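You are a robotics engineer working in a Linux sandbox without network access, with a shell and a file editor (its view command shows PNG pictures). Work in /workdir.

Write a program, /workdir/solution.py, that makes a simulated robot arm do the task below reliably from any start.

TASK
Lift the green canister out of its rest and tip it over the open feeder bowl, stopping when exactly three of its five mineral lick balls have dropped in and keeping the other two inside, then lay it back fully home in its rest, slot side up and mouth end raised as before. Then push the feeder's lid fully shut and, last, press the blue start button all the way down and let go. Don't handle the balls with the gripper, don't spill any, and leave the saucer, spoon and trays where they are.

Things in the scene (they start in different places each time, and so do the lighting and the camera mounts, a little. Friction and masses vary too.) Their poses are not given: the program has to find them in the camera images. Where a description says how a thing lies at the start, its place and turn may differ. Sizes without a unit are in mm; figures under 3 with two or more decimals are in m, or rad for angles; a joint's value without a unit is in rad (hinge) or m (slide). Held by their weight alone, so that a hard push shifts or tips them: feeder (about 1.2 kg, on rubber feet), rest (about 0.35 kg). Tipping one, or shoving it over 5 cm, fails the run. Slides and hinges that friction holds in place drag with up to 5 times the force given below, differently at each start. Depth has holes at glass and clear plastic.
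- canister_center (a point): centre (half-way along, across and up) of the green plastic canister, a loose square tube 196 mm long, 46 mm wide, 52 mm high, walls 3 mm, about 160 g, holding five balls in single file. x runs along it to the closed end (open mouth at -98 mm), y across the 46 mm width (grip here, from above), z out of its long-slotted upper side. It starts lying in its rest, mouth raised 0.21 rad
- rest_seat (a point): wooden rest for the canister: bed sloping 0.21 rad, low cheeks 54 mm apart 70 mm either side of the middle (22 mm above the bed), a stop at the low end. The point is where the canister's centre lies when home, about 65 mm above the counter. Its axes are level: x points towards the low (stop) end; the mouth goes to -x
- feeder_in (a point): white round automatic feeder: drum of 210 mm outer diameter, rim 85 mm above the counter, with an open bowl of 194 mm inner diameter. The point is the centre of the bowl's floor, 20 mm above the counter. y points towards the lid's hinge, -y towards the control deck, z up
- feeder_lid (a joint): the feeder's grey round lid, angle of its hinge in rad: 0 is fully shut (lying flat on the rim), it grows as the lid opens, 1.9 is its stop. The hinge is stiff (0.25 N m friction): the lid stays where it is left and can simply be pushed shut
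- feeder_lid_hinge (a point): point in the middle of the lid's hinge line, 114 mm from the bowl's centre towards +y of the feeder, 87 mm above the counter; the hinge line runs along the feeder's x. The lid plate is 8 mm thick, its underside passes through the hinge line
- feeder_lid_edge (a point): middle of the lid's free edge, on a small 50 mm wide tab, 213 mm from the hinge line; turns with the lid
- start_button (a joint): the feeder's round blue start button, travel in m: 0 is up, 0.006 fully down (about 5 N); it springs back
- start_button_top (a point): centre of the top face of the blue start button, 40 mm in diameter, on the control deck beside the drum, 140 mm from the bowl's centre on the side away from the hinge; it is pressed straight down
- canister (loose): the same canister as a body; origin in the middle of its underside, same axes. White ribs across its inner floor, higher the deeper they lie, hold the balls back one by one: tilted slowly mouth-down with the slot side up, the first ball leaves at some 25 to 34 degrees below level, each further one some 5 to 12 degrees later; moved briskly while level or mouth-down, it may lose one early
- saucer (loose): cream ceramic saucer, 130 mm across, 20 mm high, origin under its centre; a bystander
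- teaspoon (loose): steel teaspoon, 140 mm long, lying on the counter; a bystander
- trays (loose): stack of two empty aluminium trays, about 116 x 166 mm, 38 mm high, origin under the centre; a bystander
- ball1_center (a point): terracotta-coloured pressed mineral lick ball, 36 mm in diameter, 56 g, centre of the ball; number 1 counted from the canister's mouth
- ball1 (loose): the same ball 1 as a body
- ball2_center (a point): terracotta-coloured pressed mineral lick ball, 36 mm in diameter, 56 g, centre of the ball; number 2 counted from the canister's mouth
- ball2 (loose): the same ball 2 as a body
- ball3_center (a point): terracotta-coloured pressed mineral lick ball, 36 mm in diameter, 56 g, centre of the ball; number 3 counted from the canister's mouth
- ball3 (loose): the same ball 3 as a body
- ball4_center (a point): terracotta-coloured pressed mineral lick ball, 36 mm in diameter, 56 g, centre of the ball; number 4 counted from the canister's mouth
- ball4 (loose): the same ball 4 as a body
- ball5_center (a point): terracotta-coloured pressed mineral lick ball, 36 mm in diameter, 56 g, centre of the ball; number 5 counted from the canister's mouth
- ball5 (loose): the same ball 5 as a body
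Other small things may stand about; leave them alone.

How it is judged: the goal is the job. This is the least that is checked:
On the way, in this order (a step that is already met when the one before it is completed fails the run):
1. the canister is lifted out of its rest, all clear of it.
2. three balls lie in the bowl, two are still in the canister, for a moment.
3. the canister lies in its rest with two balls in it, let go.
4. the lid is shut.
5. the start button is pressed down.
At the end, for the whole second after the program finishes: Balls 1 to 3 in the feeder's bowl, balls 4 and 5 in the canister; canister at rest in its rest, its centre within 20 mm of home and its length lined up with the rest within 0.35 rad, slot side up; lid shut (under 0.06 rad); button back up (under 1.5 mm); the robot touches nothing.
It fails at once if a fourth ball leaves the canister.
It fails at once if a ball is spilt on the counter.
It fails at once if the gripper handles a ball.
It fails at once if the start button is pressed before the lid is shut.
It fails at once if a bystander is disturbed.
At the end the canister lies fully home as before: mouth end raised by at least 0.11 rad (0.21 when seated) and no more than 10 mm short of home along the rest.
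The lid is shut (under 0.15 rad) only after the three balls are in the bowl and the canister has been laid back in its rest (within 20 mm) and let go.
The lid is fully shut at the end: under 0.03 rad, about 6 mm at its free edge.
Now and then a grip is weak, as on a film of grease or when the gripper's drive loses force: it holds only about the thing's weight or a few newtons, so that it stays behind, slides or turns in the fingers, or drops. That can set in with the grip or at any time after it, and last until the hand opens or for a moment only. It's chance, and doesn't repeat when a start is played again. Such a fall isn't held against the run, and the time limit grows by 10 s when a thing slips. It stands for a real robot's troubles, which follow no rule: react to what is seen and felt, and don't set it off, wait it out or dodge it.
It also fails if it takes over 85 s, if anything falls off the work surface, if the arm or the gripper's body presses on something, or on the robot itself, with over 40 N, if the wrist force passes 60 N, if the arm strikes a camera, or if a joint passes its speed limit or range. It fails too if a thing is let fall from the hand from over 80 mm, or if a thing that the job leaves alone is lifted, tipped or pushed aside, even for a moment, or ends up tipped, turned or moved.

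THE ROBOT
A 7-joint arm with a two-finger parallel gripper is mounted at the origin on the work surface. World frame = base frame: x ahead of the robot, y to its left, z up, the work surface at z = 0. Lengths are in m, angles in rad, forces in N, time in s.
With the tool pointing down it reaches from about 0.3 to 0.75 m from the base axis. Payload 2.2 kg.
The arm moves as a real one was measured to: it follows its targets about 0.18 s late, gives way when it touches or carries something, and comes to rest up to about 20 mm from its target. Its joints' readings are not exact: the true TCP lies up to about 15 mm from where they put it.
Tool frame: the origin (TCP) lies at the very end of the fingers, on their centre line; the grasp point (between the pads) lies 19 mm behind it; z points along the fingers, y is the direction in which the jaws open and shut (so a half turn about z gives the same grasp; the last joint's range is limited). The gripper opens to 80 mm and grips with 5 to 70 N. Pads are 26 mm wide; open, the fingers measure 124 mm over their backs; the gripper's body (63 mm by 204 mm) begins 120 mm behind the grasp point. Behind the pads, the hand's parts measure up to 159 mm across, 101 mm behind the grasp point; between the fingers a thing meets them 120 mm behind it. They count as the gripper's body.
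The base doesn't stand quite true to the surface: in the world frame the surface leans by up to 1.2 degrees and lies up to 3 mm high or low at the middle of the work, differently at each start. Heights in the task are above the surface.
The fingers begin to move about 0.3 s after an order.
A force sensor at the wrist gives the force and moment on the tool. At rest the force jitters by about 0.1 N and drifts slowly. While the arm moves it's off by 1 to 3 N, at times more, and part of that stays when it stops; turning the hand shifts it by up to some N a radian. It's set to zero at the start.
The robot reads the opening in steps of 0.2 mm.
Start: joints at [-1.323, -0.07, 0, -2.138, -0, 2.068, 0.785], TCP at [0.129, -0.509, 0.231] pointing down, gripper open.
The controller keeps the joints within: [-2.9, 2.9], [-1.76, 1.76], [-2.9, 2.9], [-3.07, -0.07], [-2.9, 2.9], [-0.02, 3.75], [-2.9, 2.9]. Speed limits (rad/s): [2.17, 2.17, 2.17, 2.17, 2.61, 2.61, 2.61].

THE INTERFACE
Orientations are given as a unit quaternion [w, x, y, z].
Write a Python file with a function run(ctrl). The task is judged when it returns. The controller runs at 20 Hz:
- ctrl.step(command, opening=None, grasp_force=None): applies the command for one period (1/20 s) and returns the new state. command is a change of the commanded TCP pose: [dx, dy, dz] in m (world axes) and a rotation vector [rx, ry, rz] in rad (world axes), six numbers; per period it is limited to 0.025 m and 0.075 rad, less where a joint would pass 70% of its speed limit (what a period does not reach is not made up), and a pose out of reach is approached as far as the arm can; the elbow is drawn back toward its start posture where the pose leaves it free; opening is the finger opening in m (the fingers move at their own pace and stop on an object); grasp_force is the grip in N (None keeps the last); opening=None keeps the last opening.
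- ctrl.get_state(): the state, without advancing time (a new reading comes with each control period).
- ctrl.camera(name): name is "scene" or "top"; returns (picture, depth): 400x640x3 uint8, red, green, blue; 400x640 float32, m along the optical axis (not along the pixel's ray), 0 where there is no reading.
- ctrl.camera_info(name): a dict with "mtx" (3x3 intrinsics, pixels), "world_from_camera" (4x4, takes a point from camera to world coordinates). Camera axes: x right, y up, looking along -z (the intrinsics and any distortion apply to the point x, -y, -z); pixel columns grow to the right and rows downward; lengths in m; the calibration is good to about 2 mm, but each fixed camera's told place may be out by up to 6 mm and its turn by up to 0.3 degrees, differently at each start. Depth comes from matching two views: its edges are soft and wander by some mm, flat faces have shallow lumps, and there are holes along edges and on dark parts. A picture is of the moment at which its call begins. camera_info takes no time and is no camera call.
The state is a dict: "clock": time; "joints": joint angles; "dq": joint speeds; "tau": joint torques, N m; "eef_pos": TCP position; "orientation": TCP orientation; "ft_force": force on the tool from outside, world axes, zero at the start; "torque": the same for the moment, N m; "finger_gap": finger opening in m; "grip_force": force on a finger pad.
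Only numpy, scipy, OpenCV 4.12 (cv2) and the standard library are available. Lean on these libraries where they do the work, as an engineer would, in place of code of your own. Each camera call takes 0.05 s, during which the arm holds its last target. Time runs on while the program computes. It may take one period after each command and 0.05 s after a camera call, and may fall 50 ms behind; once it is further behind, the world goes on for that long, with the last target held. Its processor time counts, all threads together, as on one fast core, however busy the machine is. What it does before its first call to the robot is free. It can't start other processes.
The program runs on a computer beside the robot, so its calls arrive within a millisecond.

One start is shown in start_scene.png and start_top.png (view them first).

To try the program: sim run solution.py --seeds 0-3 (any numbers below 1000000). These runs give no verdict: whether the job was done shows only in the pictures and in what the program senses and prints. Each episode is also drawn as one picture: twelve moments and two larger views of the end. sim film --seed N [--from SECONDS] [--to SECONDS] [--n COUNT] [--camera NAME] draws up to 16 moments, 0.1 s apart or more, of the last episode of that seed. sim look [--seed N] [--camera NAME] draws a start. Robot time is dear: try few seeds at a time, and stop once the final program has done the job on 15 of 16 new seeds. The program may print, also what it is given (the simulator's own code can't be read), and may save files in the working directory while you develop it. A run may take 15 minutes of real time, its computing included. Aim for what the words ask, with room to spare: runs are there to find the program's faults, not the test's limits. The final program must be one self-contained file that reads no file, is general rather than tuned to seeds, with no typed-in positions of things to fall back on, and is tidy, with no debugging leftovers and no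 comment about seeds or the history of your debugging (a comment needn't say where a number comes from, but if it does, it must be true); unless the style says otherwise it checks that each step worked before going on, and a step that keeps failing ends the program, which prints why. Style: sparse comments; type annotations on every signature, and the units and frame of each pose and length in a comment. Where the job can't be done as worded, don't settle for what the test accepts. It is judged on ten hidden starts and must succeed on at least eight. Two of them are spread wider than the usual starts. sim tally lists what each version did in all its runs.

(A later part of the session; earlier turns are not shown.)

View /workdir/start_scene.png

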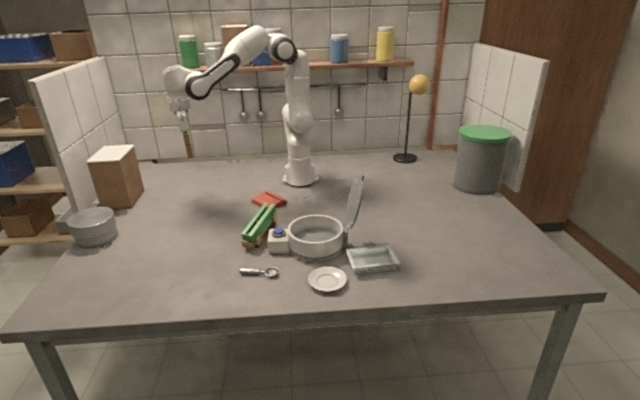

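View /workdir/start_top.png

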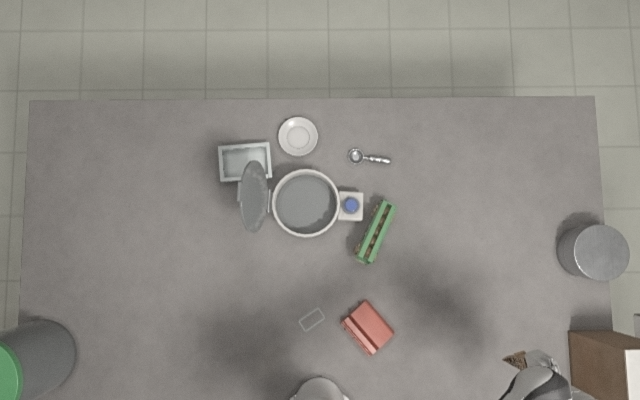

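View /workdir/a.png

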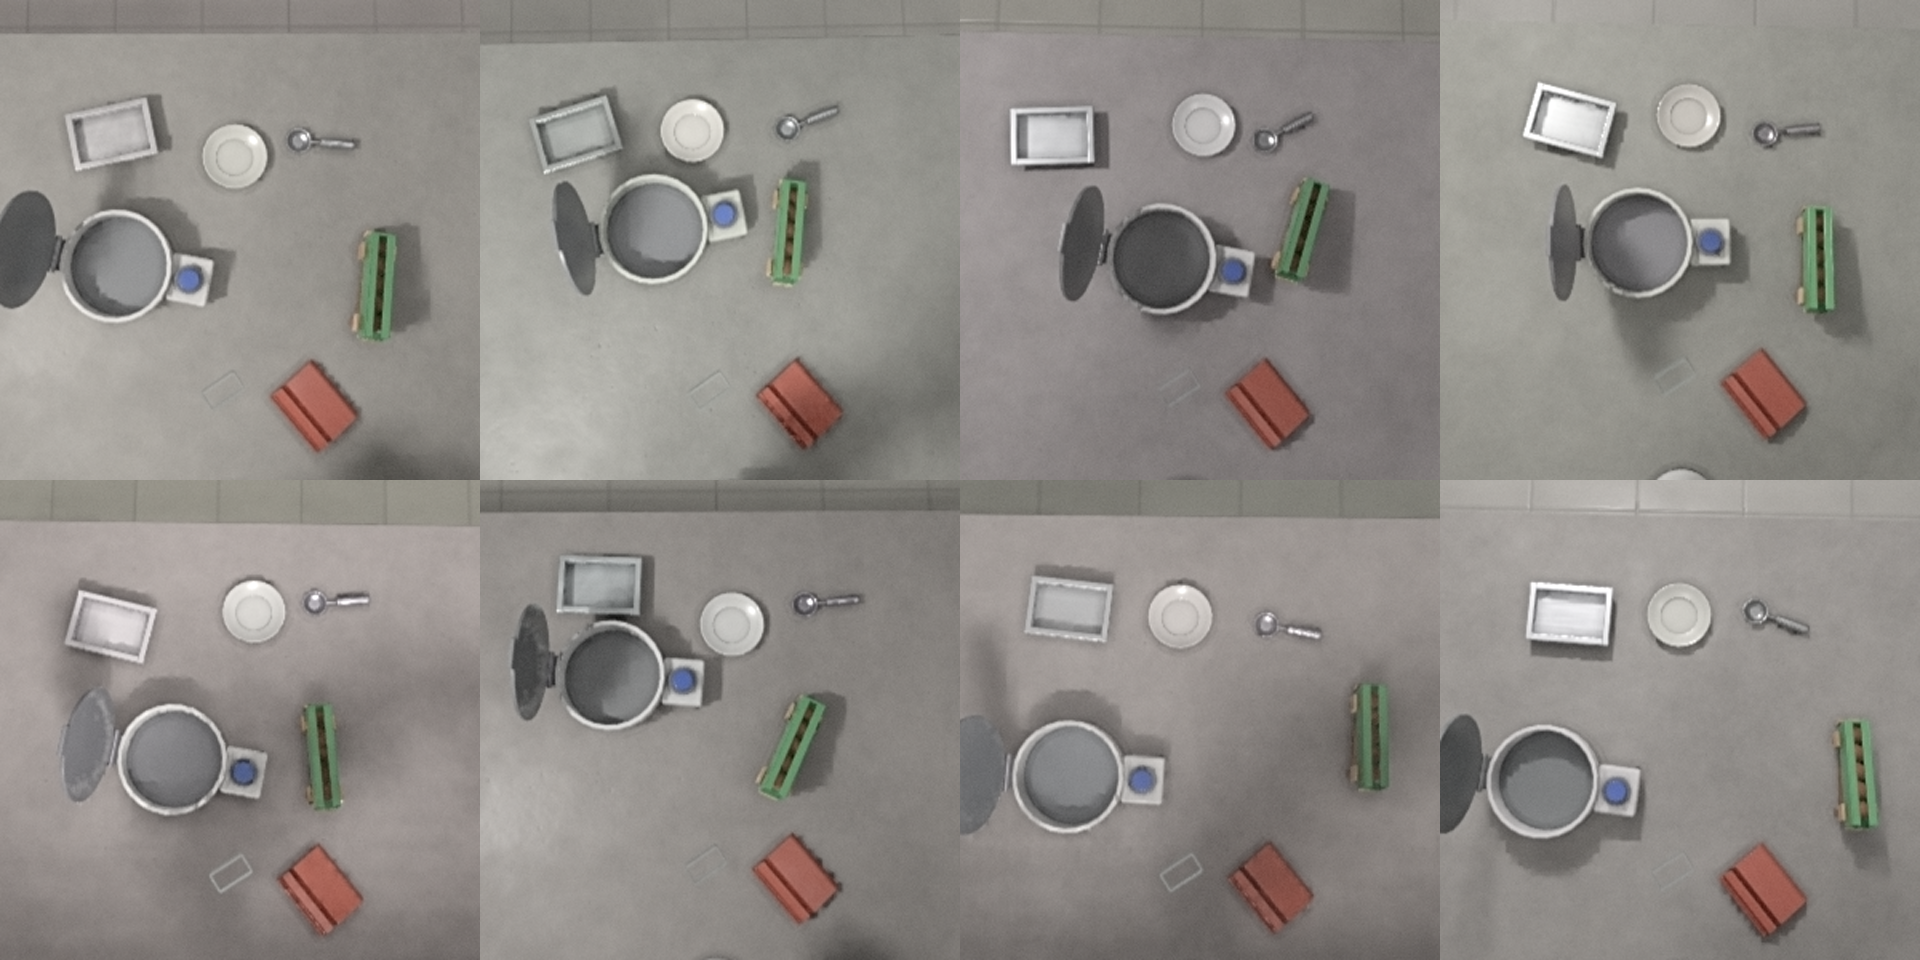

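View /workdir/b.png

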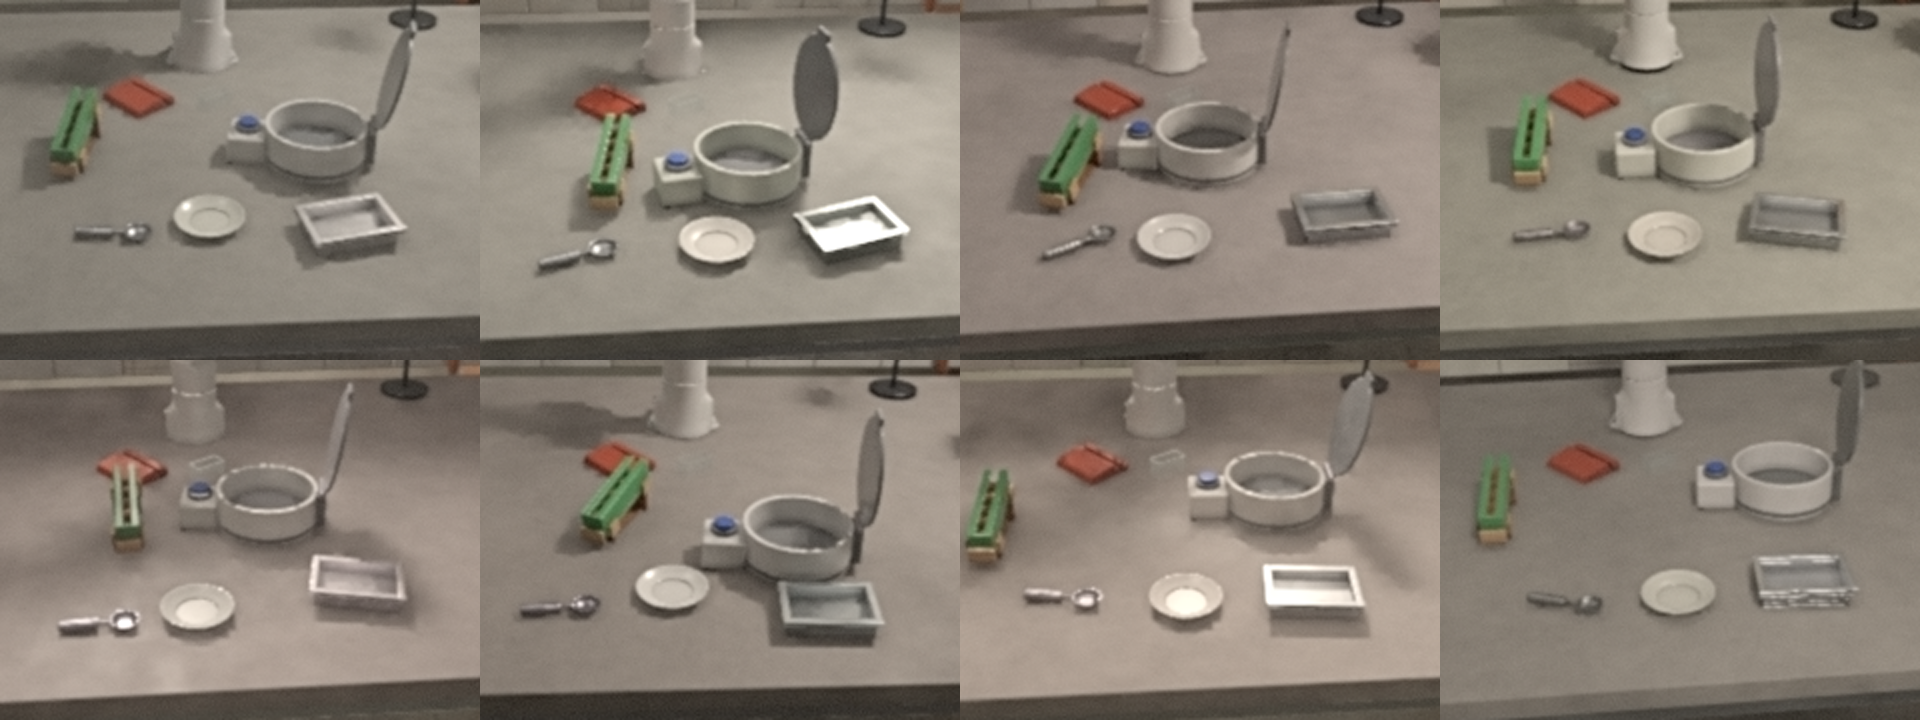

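```bash
cd /workdir; cat > view2.py <<'E'
import numpy as np, cv2
def cloud(dep,K,T):
    v,u=np.mgrid[:400,:640]
    P=np.stack([(u-K[0,2])/K[0,0]*dep,-(v-K[1,2])/K[1,1]*dep,-dep],-1)
    return P@T[:3,:3].T+T[:3,3]
rows=[]
for i in (1,4):
    d=np.load(f"data/start{i}.npz")
    row=[]
    for c,sl in (("top",np.s_[150:300,190:410]),("scene",np.s_[150:300,210:430])):
        dep=d[c+"_d"]
        P=cloud(dep[0],d[c+"_K"],d[c+"_T"])
        z=P[...,2]
        im=cv2.applyColorMap(np.clip((z+0.02)/0.16*255,0,255).astype(np.uint8),cv2.COLORMAP_TURBO); im[dep[0]==0]=0
        ok=(dep>0).all(0)
        print(c,"temporal std",np.median(dep.std(0)[sl][ok[sl]]), "rgb std", d[c+"_rgb"].std(0)[sl].mean())
        m=(dep[0]>0)&(abs(z)<0.02)&(P[...,0]>0.2)&(P[...,0]<0.85)&(abs(P[...,1])<0.55)
        for k in range(4):
            A=np.c_[P[m][:,:2],np.ones(m.sum())]; co=np.linalg.lstsq(A,z[m],rcond=None)[0]
            r=z-(P[...,0]*co[0]+P[...,1]*co[1]+co[2]); m&=abs(r)<0.008
        print(co,r[m].std(), co@[.5,0,1])
        row.append(np.vstack([cv2.resize(x[sl],None,fx=4,fy=4,interpolation=cv2.INTER_NEAREST) for x in (d[c+"_rgb"][0][...,::-1],im)]))
    cv2.imwrite(f"a{i}.png",np.hstack(row))
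E
python3 view2.py
```

View /workdir/a1.png

View /workdir/a4.png

```text
top temporal std 0.0023801907 rgb std 1.2014500552281724
[-0.01700321  0.00398166  0.01102226] 0.0030511530597688652 0.0025206552986002436
scene temporal std 0.0036147367 rgb std 1.0791471038469627
[-0.01352015  0.00215818  0.00321015] 0.002797077576499876 -0.003549928751905661
top temporal std 0.0024039466 rgb std 1.2627446210606532
[-0.01247477 -0.00389946  0.00382232] 0.0030551972108548045 -0.002415059005823772
scene temporal std 0.0037680273 rgb std 1.184283697439702
[-0.01458333 -0.0022199   0.01717492] 0.002882378905841462 0.009883260076397081
```

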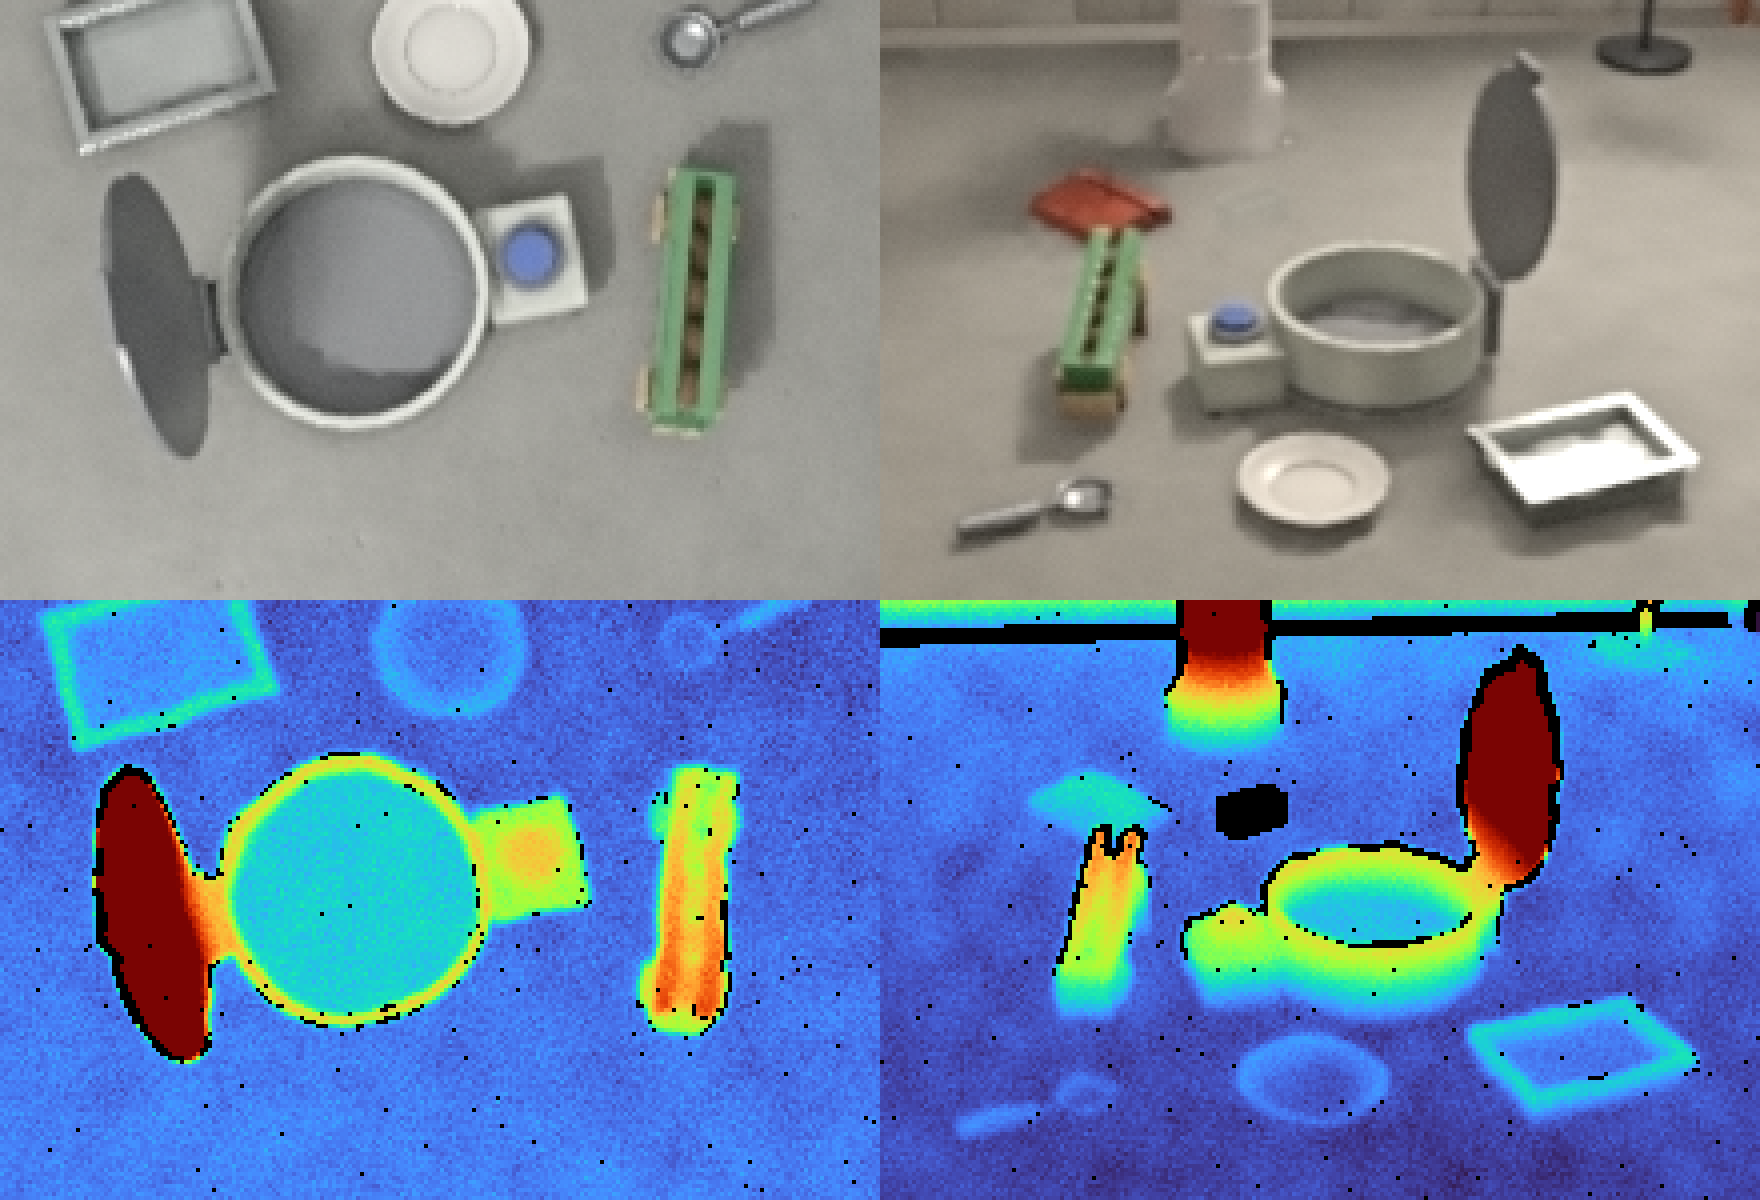

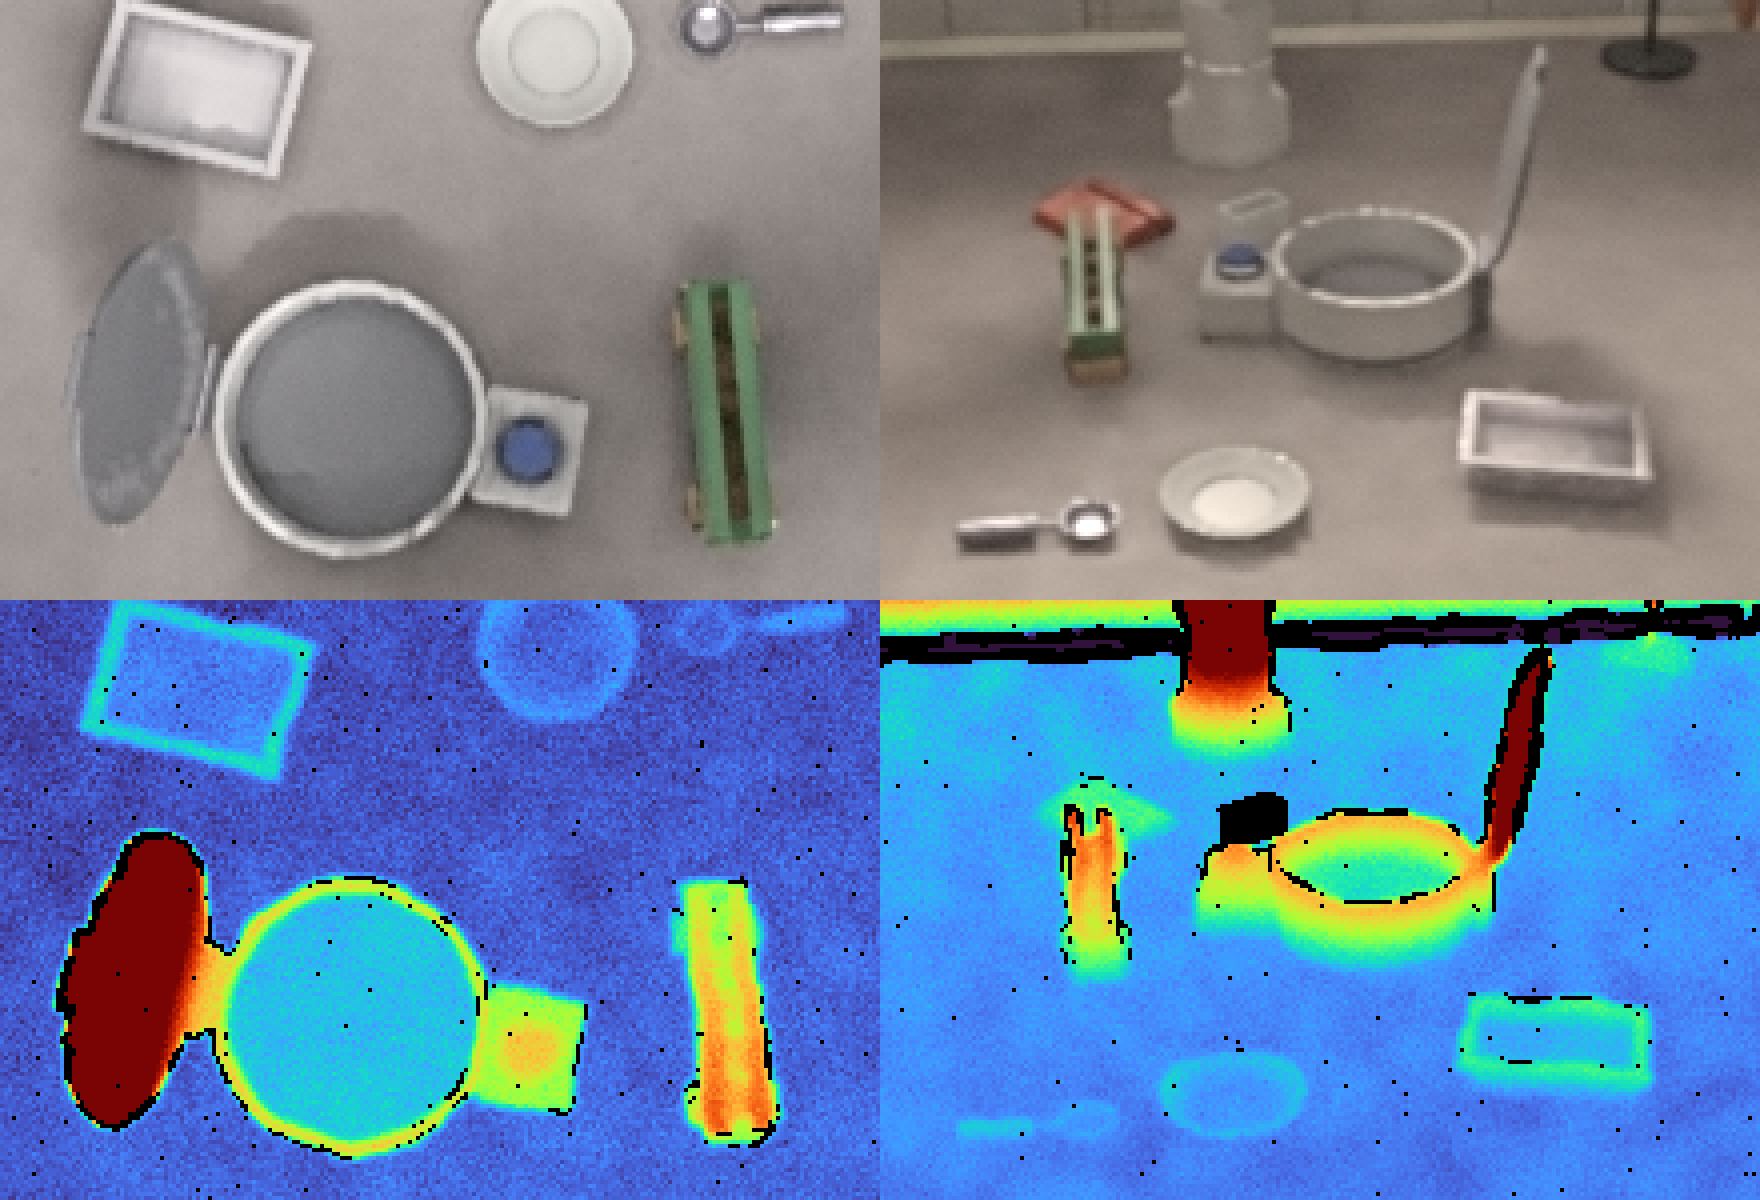

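```bash
cd /workdir; cat > rec.py <<'E'
import numpy as np, pickle
class Rec:
    def __init__(s,c): s.c=c; s.steps=[]; s.imgs=[]; s.info={n:c.camera_info(n) for n in ("top","scene")}
    def step(s,cmd,opening=None,grasp_force=None):
        st=s.c.step(cmd,opening,grasp_force); s.steps.append((np.array(cmd),opening,grasp_force,st)); return st
    def get_state(s): return s.c.get_state()
    def camera(s,n):
        st=s.c.get_state(); r=s.c.camera(n); s.imgs.append((n,st,r[0],r[1])); return r
    def camera_info(s,n): return s.c.camera_info(n)
    def save(s,f): pickle.dump(dict(steps=s.steps,imgs=s.imgs,info=s.info),open(f,"wb"))
E
cat > ex1.py <<'E'
import numpy as np
from scipy.spatial.transform import Rotation as R
exec(open("rec.py").read())
def run(c):
    c=Rec(c)
    s=c.get_state()
    c.camera("top");c.camera("scene")
    p=s["eef_pos"].copy(); r=R.from_quat(s["orientation"],scalar_first=True)
    down=R.from_euler("x",np.pi)
    def go(p1,r1,T,wait=1.0,op=None):
        nonlocal p,r
        n=int(T*20); p0=p.copy(); r0=r; rv=(r1*r0.inv()).as_rotvec()
        for i in range(1,n+1):
            t=i/n; u=t*t*(3-2*t)
            pn=p0+(np.array(p1)-p0)*u; rn=R.from_rotvec(rv*u)*r0
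            c.step(np.r_[pn-p,(rn*r.inv()).as_rotvec()],op); p,r=pn,rn
        for i in range(int(wait*20)): s=c.step(np.zeros(6))
        print(np.round(s["eef_pos"]-p,4),np.round((R.from_quat(s["orientation"],scalar_first=True)*r.inv()).as_rotvec(),4),np.round(s["joints"],2),np.round(s["ft_force"],2),np.round(s["torque"],3))
        c.camera("top");c.camera("scene")
    go([0.47,-0.22,0.2],down,2.5)
    go([0.47,-0.22,0.15],R.from_euler("y",0.21)*down,1)
    go([0.47,-0.22,0.17],down,1,op=0.0)
    go([0.55,0.05,0.22],R.from_euler("y",-0.35)*down,2,op=0.046)
    go([0.55,0.05,0.22],R.from_euler("y",-0.9)*down,8)
    go([0.5,-0.05,0.22],R.from_euler("z",1.57)*down,2.5,op=0)
    go([0.5,-0.05,0.22],R.from_euler("z",1.57)*down,.1,op=0.08)
    c.save("data/ex1.pkl")
E
sim run ex1.py --seeds 0; ls pics
```

```text
seed 0: ran (26.2 s)
  peaks (forces smoothed over 0.04 s; joint_speed as a share of its limit): {'wrist_N': 0.7, 'joint_speed': 0.71}
  printed:
    [-0.0051  0.0041 -0.0006] [ 0.0138  0.0049 -0.0149] [-0.66 -0.07  0.21 -2.22  0.03  2.14  0.34] [-2.26 -0.71 -0.42] [-0.116  0.105  0.018]
    [ 0.0017  0.0004 -0.0038] [ 0.0103 -0.0215  0.0133] [-0.51  0.16  0.12 -2.05 -0.09  2.03  0.42] [-2.34 -1.02  0.12] [-0.098 -0.274  0.032]
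    [ 0.0005 -0.0043 -0.0018] [-0.003   0.0234 -0.0093] [-0.49  0.    0.05 -2.22 -0.02  2.2   0.36] [-1.52 -0.67 -0.42] [-0.073  0.054  0.03 ]
    [ 0.0018 -0.0004 -0.0026] [0.0025 0.0204 0.0153] [-0.11 -0.2   0.21 -2.44  0.03  2.57  0.85] [-1.74 -0.65 -0.29] [-0.049  0.724  0.025]
    [ 0.0007  0.0017 -0.0016] [ 0.0095  0.0169 -0.0004] [-0.46 -0.25  0.59 -2.9  -0.    3.56  0.98] [-1.01 -0.61 -1.12] [-0.04   1.598  0.019]
    [0.007  0.0176 0.0077] [ 0.1324 -0.1235 -0.2526] [ 0.78 -0.34 -0.87 -2.35 -0.17  2.25 -0.5 ] [-1.06 -2.88 -0.53] [-0.438  0.331  0.033]
    [0.0049 0.0169 0.0071] [ 0.1271 -0.1151 -0.253 ] [ 0.52 -0.27 -0.62 -2.35 -0.04  2.25 -0.6 ] [-1.75 -2.26 -0.25] [-0.433  0.307  0.027]
seed 0 drawn, picture: /workdir/pics/film_9_0.png
1 run
film_9_0.png
```

```bash
cd /workdir; cat > v3.py <<'E'
import pickle,numpy as np,cv2
D=pickle.load(open("data/ex1.pkl","rb"))
def proj(n,p):
    K=D["info"][n]["mtx"];T=D["info"][n]["world_from_camera"]
    q=(p-T[:3,3])@T[:3,:3]; return np.array([K[0,2]+K[0,0]*q[0]/-q[2],K[1,2]-K[1,1]*q[1]/-q[2]])
rows={"top":[],"scene":[],"d":[]}
for n,st,rgb,dep in D["imgs"][2:]:
    u,v=proj(n,st["eef_pos"]).round().astype(int)
    h=50 if n=="scene" else 80
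    if n=="scene": v-=20
    sl=np.s_[v-h:v+h,u-h:u+h]
    im=cv2.resize(rgb[sl][...,::-1],(480,480),interpolation=cv2.INTER_CUBIC)
    q=(proj(n,st["eef_pos"])-[u-h,v-h]+.5)*240/h
    cv2.circle(im,tuple(q.astype(int)),3,(0,0,255),-1)
    rows[n].append(im)
    if n=="scene":
        d=cv2.applyColorMap(np.clip((dep[sl]-1.3)/0.5*255,0,255).astype(np.uint8),cv2.COLORMAP_TURBO); d[dep[sl]==0]=0
        d=cv2.resize(d,(480,480),interpolation=cv2.INTER_NEAREST);cv2.circle(d,tuple(q.astype(int)),3,(0,0,255),-1); rows["d"].append(d)
cv2.imwrite("a.png",np.vstack([np.hstack([rows[k][i] for i in (0,2,4,6)]) for k in rows]))
from scipy.spatial.transform import Rotation as R
st=[s[3] for s in D["steps"]]
cum=np.cumsum([s[0] for s in D["steps"]],0)
for i in range(205,400,5):
    s=st[i]; r=R.from_quat(s["orientation"],scalar_first=True).as_matrix()
    print(i,round(s["clock"],2),np.round([cum[i,4],np.arctan2(r[0,2],-r[2,2])],3),np.round(s["ft_force"],2),np.round(s["torque"],3),np.round(s["eef_pos"],4))
print([ (round(s["clock"],2),round(s["finger_gap"],4)) for s in st[108:140]])
E
python3 v3.py
```

View /workdir/a.png

View /workdir/pics/film_9_0.png

```text
205 10.7 [-0.356  0.329] [-1.53 -0.76 -0.45] [-0.064  0.741  0.015] [0.5519 0.0496 0.2173]
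210 11.05 [-0.356  0.33 ] [-1.73 -0.69 -0.6 ] [-0.055  0.735  0.014] [0.5518 0.0495 0.2175]
215 11.3 [-0.359  0.33 ] [-2.16 -0.95 -0.66] [-0.062  0.754  0.021] [0.5518 0.0494 0.2175]
220 11.55 [-0.364  0.333] [-1.86 -0.57 -0.75] [-0.062  0.744  0.012] [0.5521 0.0493 0.2174]
225 11.8 [-0.372  0.339] [-1.63 -0.78 -0.55] [-0.075  0.765  0.014] [0.5527 0.0494 0.2169]
230 12.05 [-0.382  0.347] [-1.92 -0.9  -1.23] [-0.071  0.766  0.015] [0.5535 0.0494 0.2161]
235 12.3 [-0.395  0.358] [-2.24 -0.48 -0.9 ] [-0.06   0.793  0.018] [0.5541 0.0494 0.2156]
240 12.55 [-0.41   0.372] [-1.74 -0.51 -0.33] [-0.044  0.798  0.008] [0.5542 0.0493 0.2157]
245 12.8 [-0.427  0.388] [-1.68 -0.32 -0.67] [-0.043  0.832  0.017] [0.5543 0.0491 0.2156]
250 13.05 [-0.446  0.405] [-1.59 -1.18 -0.52] [-0.079  0.846  0.019] [0.5545 0.049  0.2155]
255 13.3 [-0.467  0.425] [-1.7  -1.38 -1.3 ] [-0.071  0.927  0.011] [0.5546 0.0488 0.2154]
260 13.55 [-0.488  0.446] [-2.12 -0.34 -0.82] [-0.029  0.946  0.018] [0.5547 0.0486 0.2153]
265 13.8 [-0.511  0.468] [-1.85 -1.26 -0.49] [-0.045  0.96   0.007] [0.5548 0.0484 0.2152]
270 14.05 [-0.535  0.491] [-2.12 -0.26 -0.82] [-0.044  1.016  0.024] [0.5549 0.0486 0.2151]
275 14.3 [-0.56   0.516] [-1.78 -0.61 -0.75] [-0.047  1.057  0.005] [0.5549 0.0493 0.215 ]
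280 14.55 [-0.585  0.541] [-1.79 -1.01 -0.97] [-0.048  1.116  0.003] [0.5548 0.0504 0.2149]
285 14.8 [-0.611  0.566] [-1.64 -0.91 -0.81] [-0.042  1.149  0.032] [0.5546 0.0517 0.2148]
290 15.05 [-0.636  0.592] [-1.94 -1.37 -0.39] [-5.800e-02  1.189e+00 -1.000e-03] [0.5548 0.0504 0.2149]
295 15.3 [-0.662  0.618] [-1.64 -1.13 -1.1 ] [-5.700e-02  1.235e+00  1.000e-03] [0.5548 0.0503 0.2148]
300 15.55 [-0.688  0.644] [-1.81 -1.58 -1.46] [-0.065  1.27   0.006] [0.5548 0.0504 0.2147]
305 15.8 [-0.713  0.669] [-1.44 -0.42 -1.33] [-0.042  1.318  0.019] [0.5548 0.0503 0.2147]
310 16.05 [-0.737  0.695] [-1.59 -1.02 -1.07] [-0.038  1.348  0.024] [0.5548 0.0503 0.2148]
315 16.3 [-0.761  0.719] [-1.45 -1.22 -1.22] [-0.026  1.381  0.012] [0.5546 0.0504 0.215 ]
320 16.55 [-0.783  0.743] [-1.4  -0.43 -1.25] [-0.024  1.42   0.011] [0.5542 0.0504 0.2152]
325 16.8 [-0.804  0.765] [-1.13 -0.68 -1.37] [-0.044  1.464  0.006] [0.5537 0.0507 0.2155]
330 17.05 [-0.824  0.786] [-1.06 -1.15 -0.7 ] [-0.033  1.455  0.02 ] [0.5531 0.0513 0.2159]
335 17.3 [-0.842  0.806] [-1.74 -0.93 -1.44] [-0.037  1.506  0.002] [0.5524 0.0522 0.2166]
340 17.55 [-0.859  0.824] [-1.38 -0.82 -2.16] [-5.000e-02  1.547e+00 -1.000e-03] [0.5516 0.0528 0.2174]
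345 17.8 [-0.873  0.84 ] [-1.34 -0.43 -1.  ] [-0.019  1.555  0.008] [0.5509 0.0525 0.2184]
350 18.05 [-0.885  0.855] [-1.01 -0.79 -0.91] [-0.031  1.557  0.007] [0.5504 0.0523 0.219 ]
355 18.3 [-0.894  0.866] [-0.64 -1.13 -1.28] [-0.019  1.591  0.008] [0.5504 0.0523 0.2189]
360 18.55 [-0.901  0.874] [-1.18 -0.91 -0.86] [-0.033  1.586 -0.002] [0.5505 0.0524 0.2187]
365 18.8 [-0.905  0.88 ] [-1.38 -0.66 -1.55] [-0.034  1.589 -0.   ] [0.5505 0.0525 0.2186]
370 19.05 [-0.906  0.883] [-0.86 -1.25 -1.31] [-0.05   1.604 -0.005] [0.5505 0.0525 0.2185]
375 19.3 [-0.906  0.883] [-1.34 -0.91 -1.37] [-0.035  1.613  0.006] [0.5506 0.0523 0.2184]
380 19.55 [-0.906  0.883] [-1.1  -0.91 -1.68] [-0.033  1.592  0.005] [0.5506 0.0521 0.2185]
385 19.8 [-0.906  0.883] [-1.04 -0.42 -1.21] [-0.023  1.594  0.008] [0.5506 0.0518 0.2184]
390 20.15 [-0.905  0.883] [-0.89 -0.77 -1.02] [-0.008  1.606  0.012] [0.5507 0.0516 0.2184]
395 20.4 [-0.878  0.883] [-1.33 -0.3  -1.15] [0.003 1.624 0.028] [0.5508 0.0506 0.2189]
[(5.65, 0.0806), (5.7, 0.0806), (5.85, 0.0806), (5.9, 0.0806), (5.95, 0.0806), (6.0, 0.0806), (6.05, 0.0806), (6.1, 0.0806), (6.15, 0.0784), (6.2, 0.0743), (6.25, 0.0696), (6.3, 0.0649), (6.35, 0.0598), (6.4, 0.0549), (6.45, 0.0498), (6.5, 0.0449), (6.55, 0.0398), (6.6, 0.0349), (6.65, 0.0298), (6.7, 0.0249), (6.75, 0.0198), (6.8, 0.0149), (6.85, 0.0098), (6.9, 0.0049), (6.95, 0.0018), (7.0, 0.0006), (7.05, 0.0004), (7.1, 0.0004), (7.15, 0.0004), (7.2, 0.0004), (7.25, 0.0004), (7.3, 0.0004)]
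```

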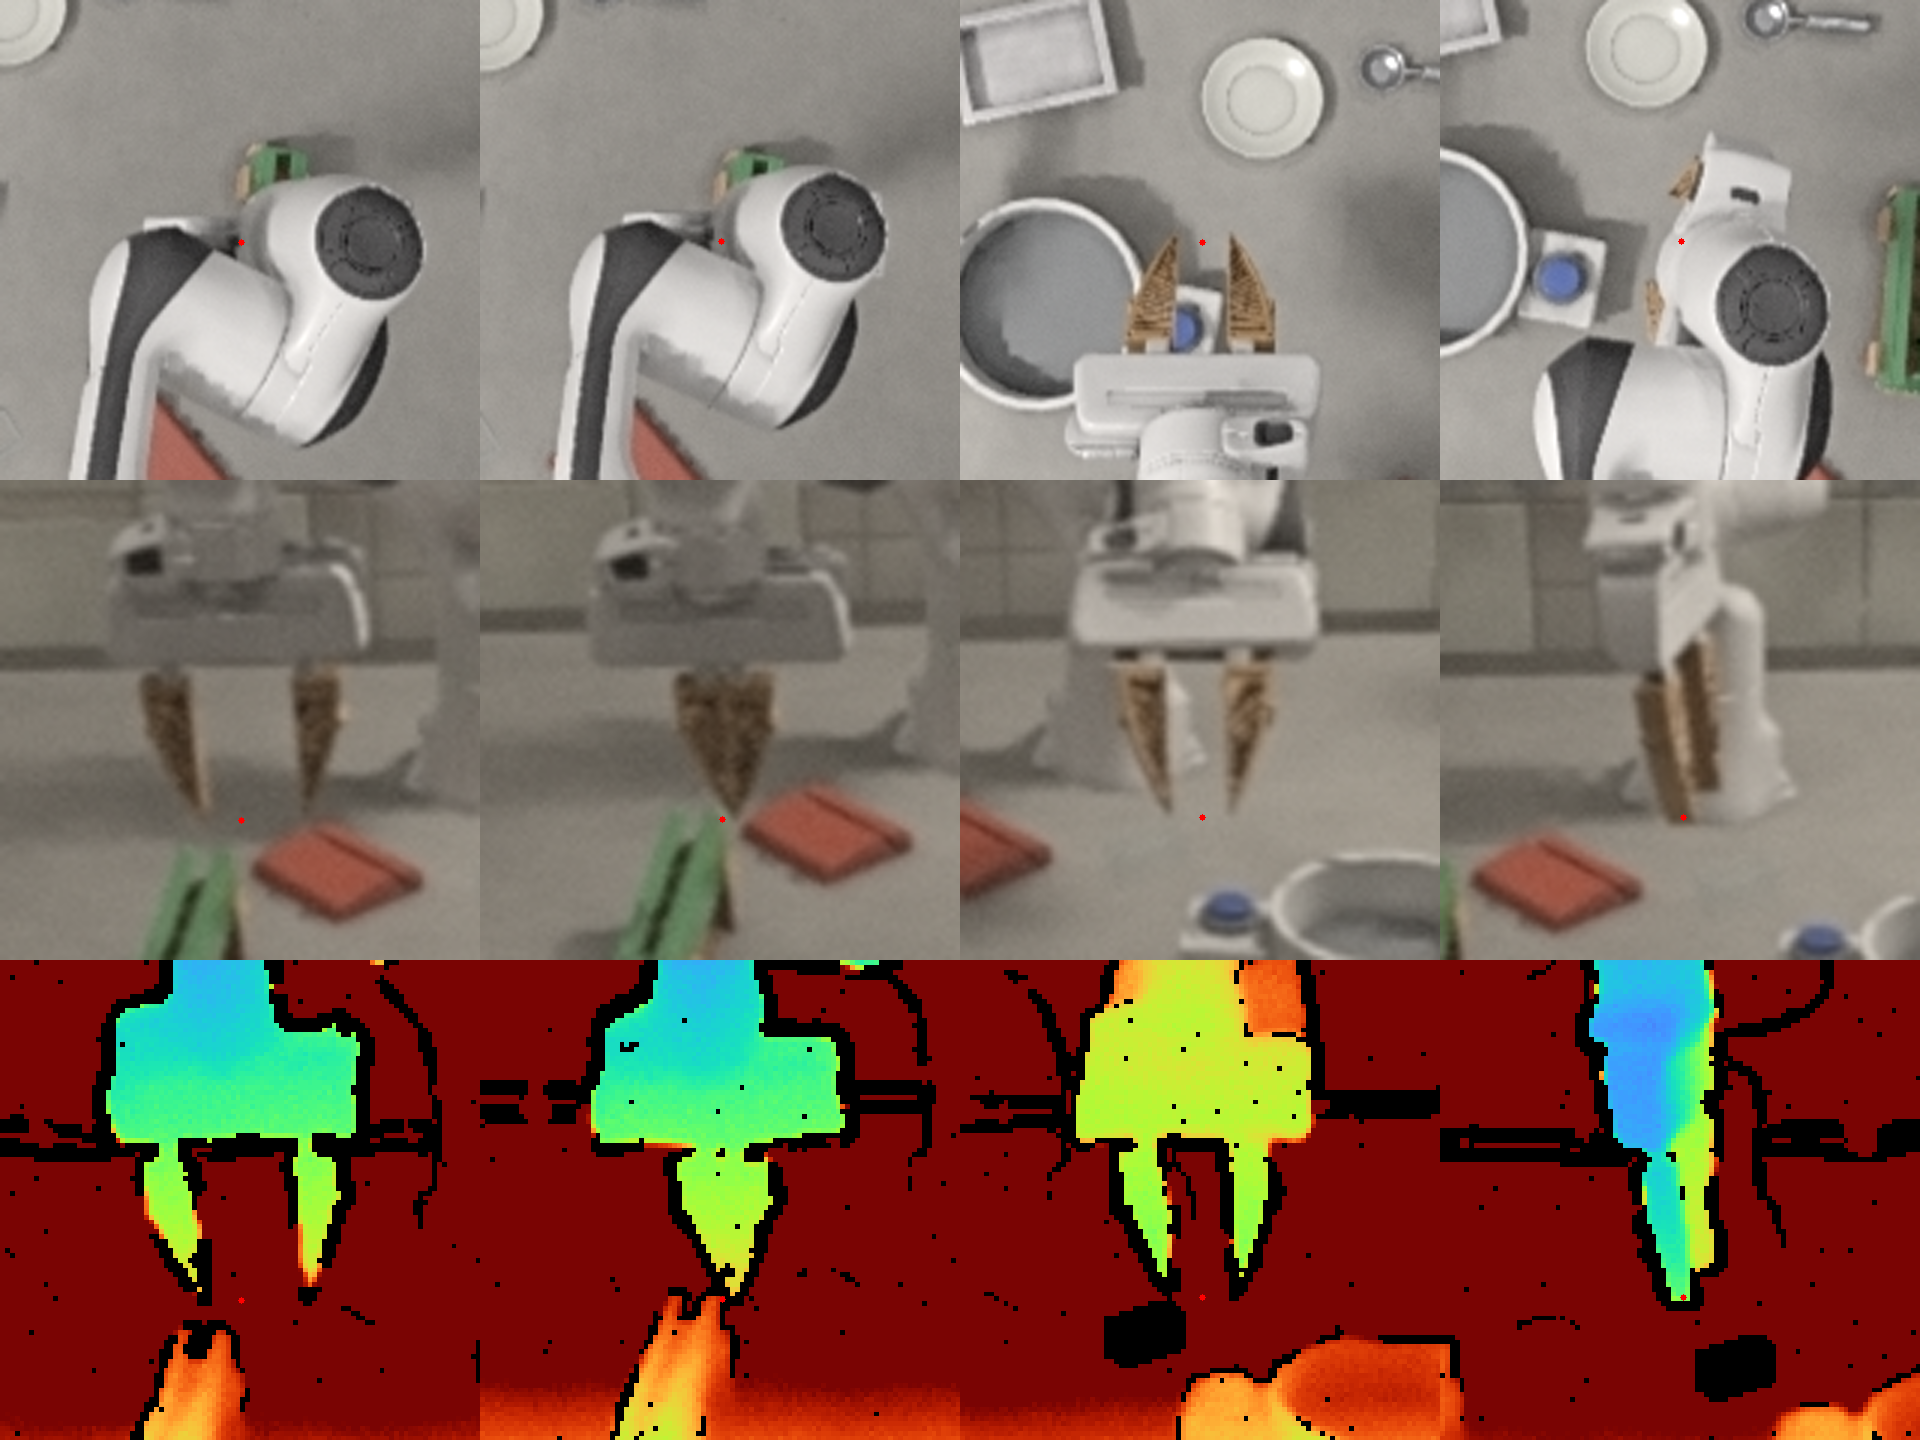

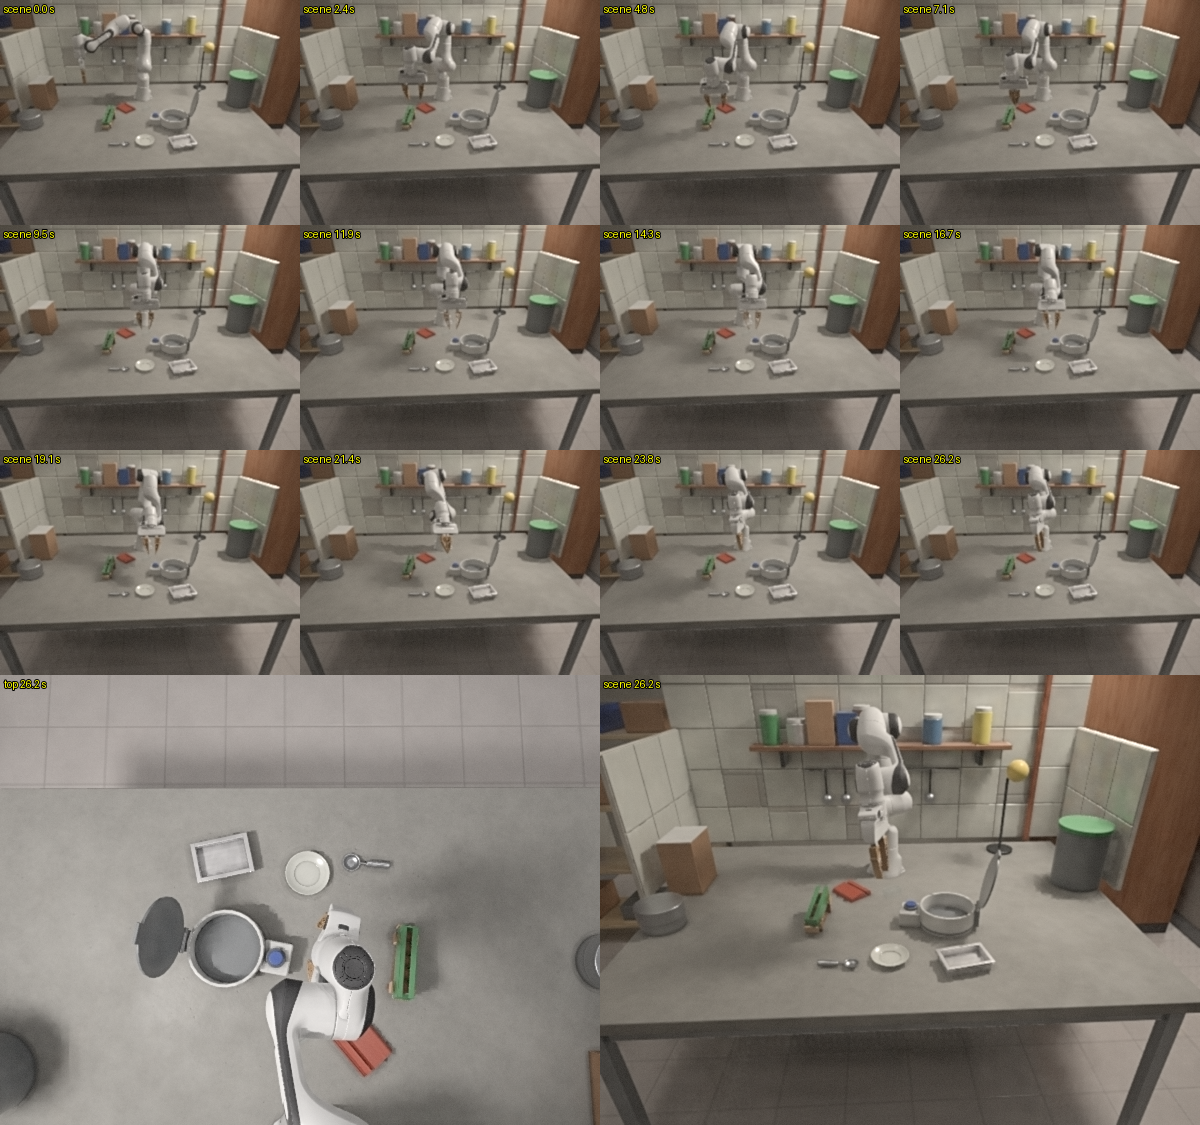

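```bash
cd /workdir; cat > kin.py <<'E'
import numpy as np, pickle
from scipy.spatial.transform import Rotation as R
A=[0,0,0,.0825,-.0825,0,.088];Dd=[.333,0,.316,0,.384,0,0];AL=np.array([0,-1,1,1,-1,1,1])*np.pi/2
def fk(q,L=0.107+0.2):
    T=np.eye(4);Z=[];O=[]
    for a,d,al,t in zip(A,Dd,AL,q):
        ca,sa,c,s=np.cos(al),np.sin(al),np.cos(t),np.sin(t)
        T=T@np.array([[c,-s,0,a],[s*ca,c*ca,-sa,-d*sa],[s*sa,c*sa,ca,d*ca],[0,0,0,1]]);Z.append(T[:3,2]);O.append(T[:3,3])
    p=T[:3,3]+L*T[:3,2]; r=T[:3,:3]@R.from_euler("z",-np.pi/4).as_matrix()
    J=np.array([np.r_[np.cross(z,p-o),z] for z,o in zip(Z,O)]).T
    return p,r,J
if __name__=="__main__":
    D=pickle.load(open("data/ex1.pkl","rb")); st=[s[3] for s in D["steps"]]
    p,r,_=fk(st[0]["joints"]); L=0.307+(st[0]["eef_pos"]-p)@r[:,2]; print(L, (R.from_quat(st[300]["orientation"],scalar_first=True)*R.from_matrix(fk(st[300]["joints"])[1]).inv()).as_rotvec(), fk(st[300]["joints"],L)[0]-st[300]["eef_pos"])
    def ik(p1,tilt):
        q=np.array([0,-.07,0,-2.14,0,2.07,.785]); r1=R.from_euler("y",-tilt)*R.from_euler("x",np.pi)
        for i in range(200):
            p,r,J=fk(q,L); e=np.r_[p1-p,(r1*R.from_matrix(r).inv()).as_rotvec()]; q=q+0.3*J.T@np.linalg.solve(J@J.T+1e-4*np.eye(6),e)
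        return q[[1,3,5]].round(2),round(np.linalg.norm(e),3)
    for x in (.46,.5,.55,.62):
        for t in (.5,.65,.8,1.0): print(x,t,ik(np.array([x,0,.19]),t))
    for x in (.5,.6,.66):
        for t in (-.21,-.45,-.6): print(x,t,ik(np.array([x,0,.06]),t),ik(np.array([x,0,.2]),t))
    cum=np.cumsum([s[0] for s in D["steps"]],0)[:,:3]+[0.129,-0.509,0.231]
    for i in range(0,70,3): print(i,cum[i].round(4),st[i]["eef_pos"].round(4),(cum[max(i-3,0)]-st[i]["eef_pos"]).round(4))
E
python3 kin.py
```

```text
0.3123 [ 2.38951352e-04  2.15286858e-06 -3.18483449e-04] [ 0.00000000e+00 -8.11850587e-16 -5.55111512e-17]
0.46 0.5 (array([-0.53, -2.92,  2.89]), np.float64(0.0))
0.46 0.65 (array([-0.54, -3.05,  3.16]), np.float64(0.0))
0.46 0.8 (array([-0.47, -3.15,  3.48]), np.float64(0.0))
0.46 1.0 (array([-0.17, -3.21,  4.04]), np.float64(0.0))
0.5 0.5 (array([-0.38, -2.81,  2.92]), np.float64(0.0))
0.5 0.65 (array([-0.39, -2.93,  3.2 ]), np.float64(0.0))
0.5 0.8 (array([-0.32, -3.03,  3.51]), np.float64(0.0))
0.5 1.0 (array([-0.08, -3.09,  4.01]), np.float64(0.0))
0.55 0.5 (array([-0.22, -2.66,  2.93]), np.float64(0.0))
0.55 0.65 (array([-0.23, -2.78,  3.2 ]), np.float64(0.0))
0.55 0.8 (array([-0.17, -2.88,  3.51]), np.float64(0.0))
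0.55 1.0 (array([ 0.02, -2.94,  3.96]), np.float64(0.0))
0.62 0.5 (array([-0.03, -2.43,  2.91]), np.float64(0.0))
0.62 0.65 (array([-0.03, -2.56,  3.18]), np.float64(0.0))
0.62 0.8 (array([ 0.01, -2.66,  3.47]), np.float64(0.0))
0.62 1.0 (array([ 0.15, -2.72,  3.87]), np.float64(0.0))
0.5 -0.21 (array([ 0.27, -2.15,  2.21]), np.float64(0.0)) (array([ 0.07, -2.02,  1.88]), np.float64(0.0))
0.5 -0.45 (array([ 0.47, -1.84,  1.86]), np.float64(0.0)) (array([ 0.31, -1.71,  1.56]), np.float64(0.0))
0.5 -0.6 (array([ 0.62, -1.62,  1.64]), np.float64(0.0)) (array([ 0.47, -1.49,  1.36]), np.float64(0.0))
0.6 -0.21 (array([ 0.53, -1.73,  2.05]), np.float64(0.0)) (array([ 0.38, -1.59,  1.76]), np.float64(0.0))
0.6 -0.45 (array([ 0.79, -1.3 ,  1.64]), np.float64(0.0)) (array([ 0.69, -1.11,  1.35]), np.float64(0.0))
0.6 -0.6 (array([ 1.04, -0.88,  1.32]), np.float64(0.0)) (array([ 1.07, -0.47,  0.94]), np.float64(0.005))
0.66 -0.21 (array([ 0.72, -1.41,  1.92]), np.float64(0.0)) (array([ 0.6 , -1.24,  1.63]), np.float64(0.0))
0.66 -0.45 (array([ 1.19, -0.59,  1.32]), np.float64(0.0)) (array([ 0.98, -0.61,  1.14]), np.float64(0.021))
0.66 -0.6 (array([ 1.37, -0.29,  1.06]), np.float64(0.048)) (array([1.46, 0.22, 0.65]), np.float64(0.064))
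0 [ 0.1294 -0.5087  0.231 ] [ 0.1286 -0.5085  0.2271] [ 0.0008 -0.0002  0.0038]
3 [ 0.1352 -0.5038  0.2305] [ 0.1288 -0.5084  0.2272] [ 0.0006 -0.0002  0.0038]
6 [ 0.1472 -0.4936  0.2296] [ 0.1326 -0.5073  0.227 ] [0.0027 0.0035 0.0035]
9 [ 0.1645 -0.479   0.2282] [ 0.144  -0.5015  0.2246] [0.0032 0.0079 0.005 ]
12 [ 0.1862 -0.4606  0.2264] [ 0.1617 -0.4889  0.2214] [0.0028 0.0099 0.0068]
15 [ 0.2115 -0.4393  0.2244] [ 0.1833 -0.4708  0.2198] [0.003  0.0101 0.0067]
18 [ 0.2394 -0.4157  0.2222] [ 0.2079 -0.449   0.219 ] [0.0036 0.0097 0.0055]
21 [ 0.2691 -0.3906  0.2199] [ 0.2359 -0.4247  0.2176] [0.0035 0.0091 0.0046]
24 [ 0.2997 -0.3648  0.2174] [ 0.2657 -0.3988  0.2156] [0.0034 0.0082 0.0042]
27 [ 0.3303 -0.3389  0.215 ] [ 0.296  -0.372   0.2133] [0.0036 0.0072 0.0041]
30 [ 0.3599 -0.3139  0.2126] [ 0.3262 -0.3452  0.2112] [0.0041 0.0063 0.0038]
33 [ 0.3879 -0.2903  0.2104] [ 0.3541 -0.3186  0.2105] [0.0058 0.0047 0.0021]
36 [ 0.4131 -0.2689  0.2084] [ 0.3791 -0.2929  0.2092] [0.0087 0.0026 0.0012]
39 [ 0.4349 -0.2505  0.2067] [ 0.4013 -0.269   0.2059] [0.0118 0.0001 0.0025]
42 [ 0.4522 -0.2359  0.2053] [ 0.4223 -0.2491  0.2037] [ 0.0125 -0.0014  0.0029]
45 [ 0.4642 -0.2258  0.2043] [ 0.4406 -0.2334  0.2022] [ 0.0115 -0.0025  0.0031]
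48 [ 0.47   -0.2209  0.2039] [ 0.4544 -0.2221  0.2007] [ 0.0098 -0.0037  0.0036]
51 [ 0.4704 -0.2205  0.2038] [ 0.4626 -0.2156  0.1995] [ 0.0073 -0.0053  0.0043]
54 [ 0.4704 -0.2205  0.2038] [ 0.4651 -0.2143  0.1989] [ 0.0052 -0.0062  0.0049]
57 [ 0.4704 -0.2205  0.2038] [ 0.4649 -0.2155  0.199 ] [ 0.0054 -0.0051  0.0049]
60 [ 0.4704 -0.2205  0.2038] [ 0.4647 -0.2161  0.1991] [ 0.0056 -0.0045  0.0047]
63 [ 0.4704 -0.2205  0.2038] [ 0.4648 -0.216   0.1993] [ 0.0055 -0.0046  0.0046]
66 [ 0.4704 -0.2205  0.2038] [ 0.4649 -0.2158  0.1994] [ 0.0055 -0.0047  0.0045]
69 [ 0.4704 -0.2205  0.2038] [ 0.4649 -0.2159  0.1994] [ 0.0055 -0.0047  0.0044]
```

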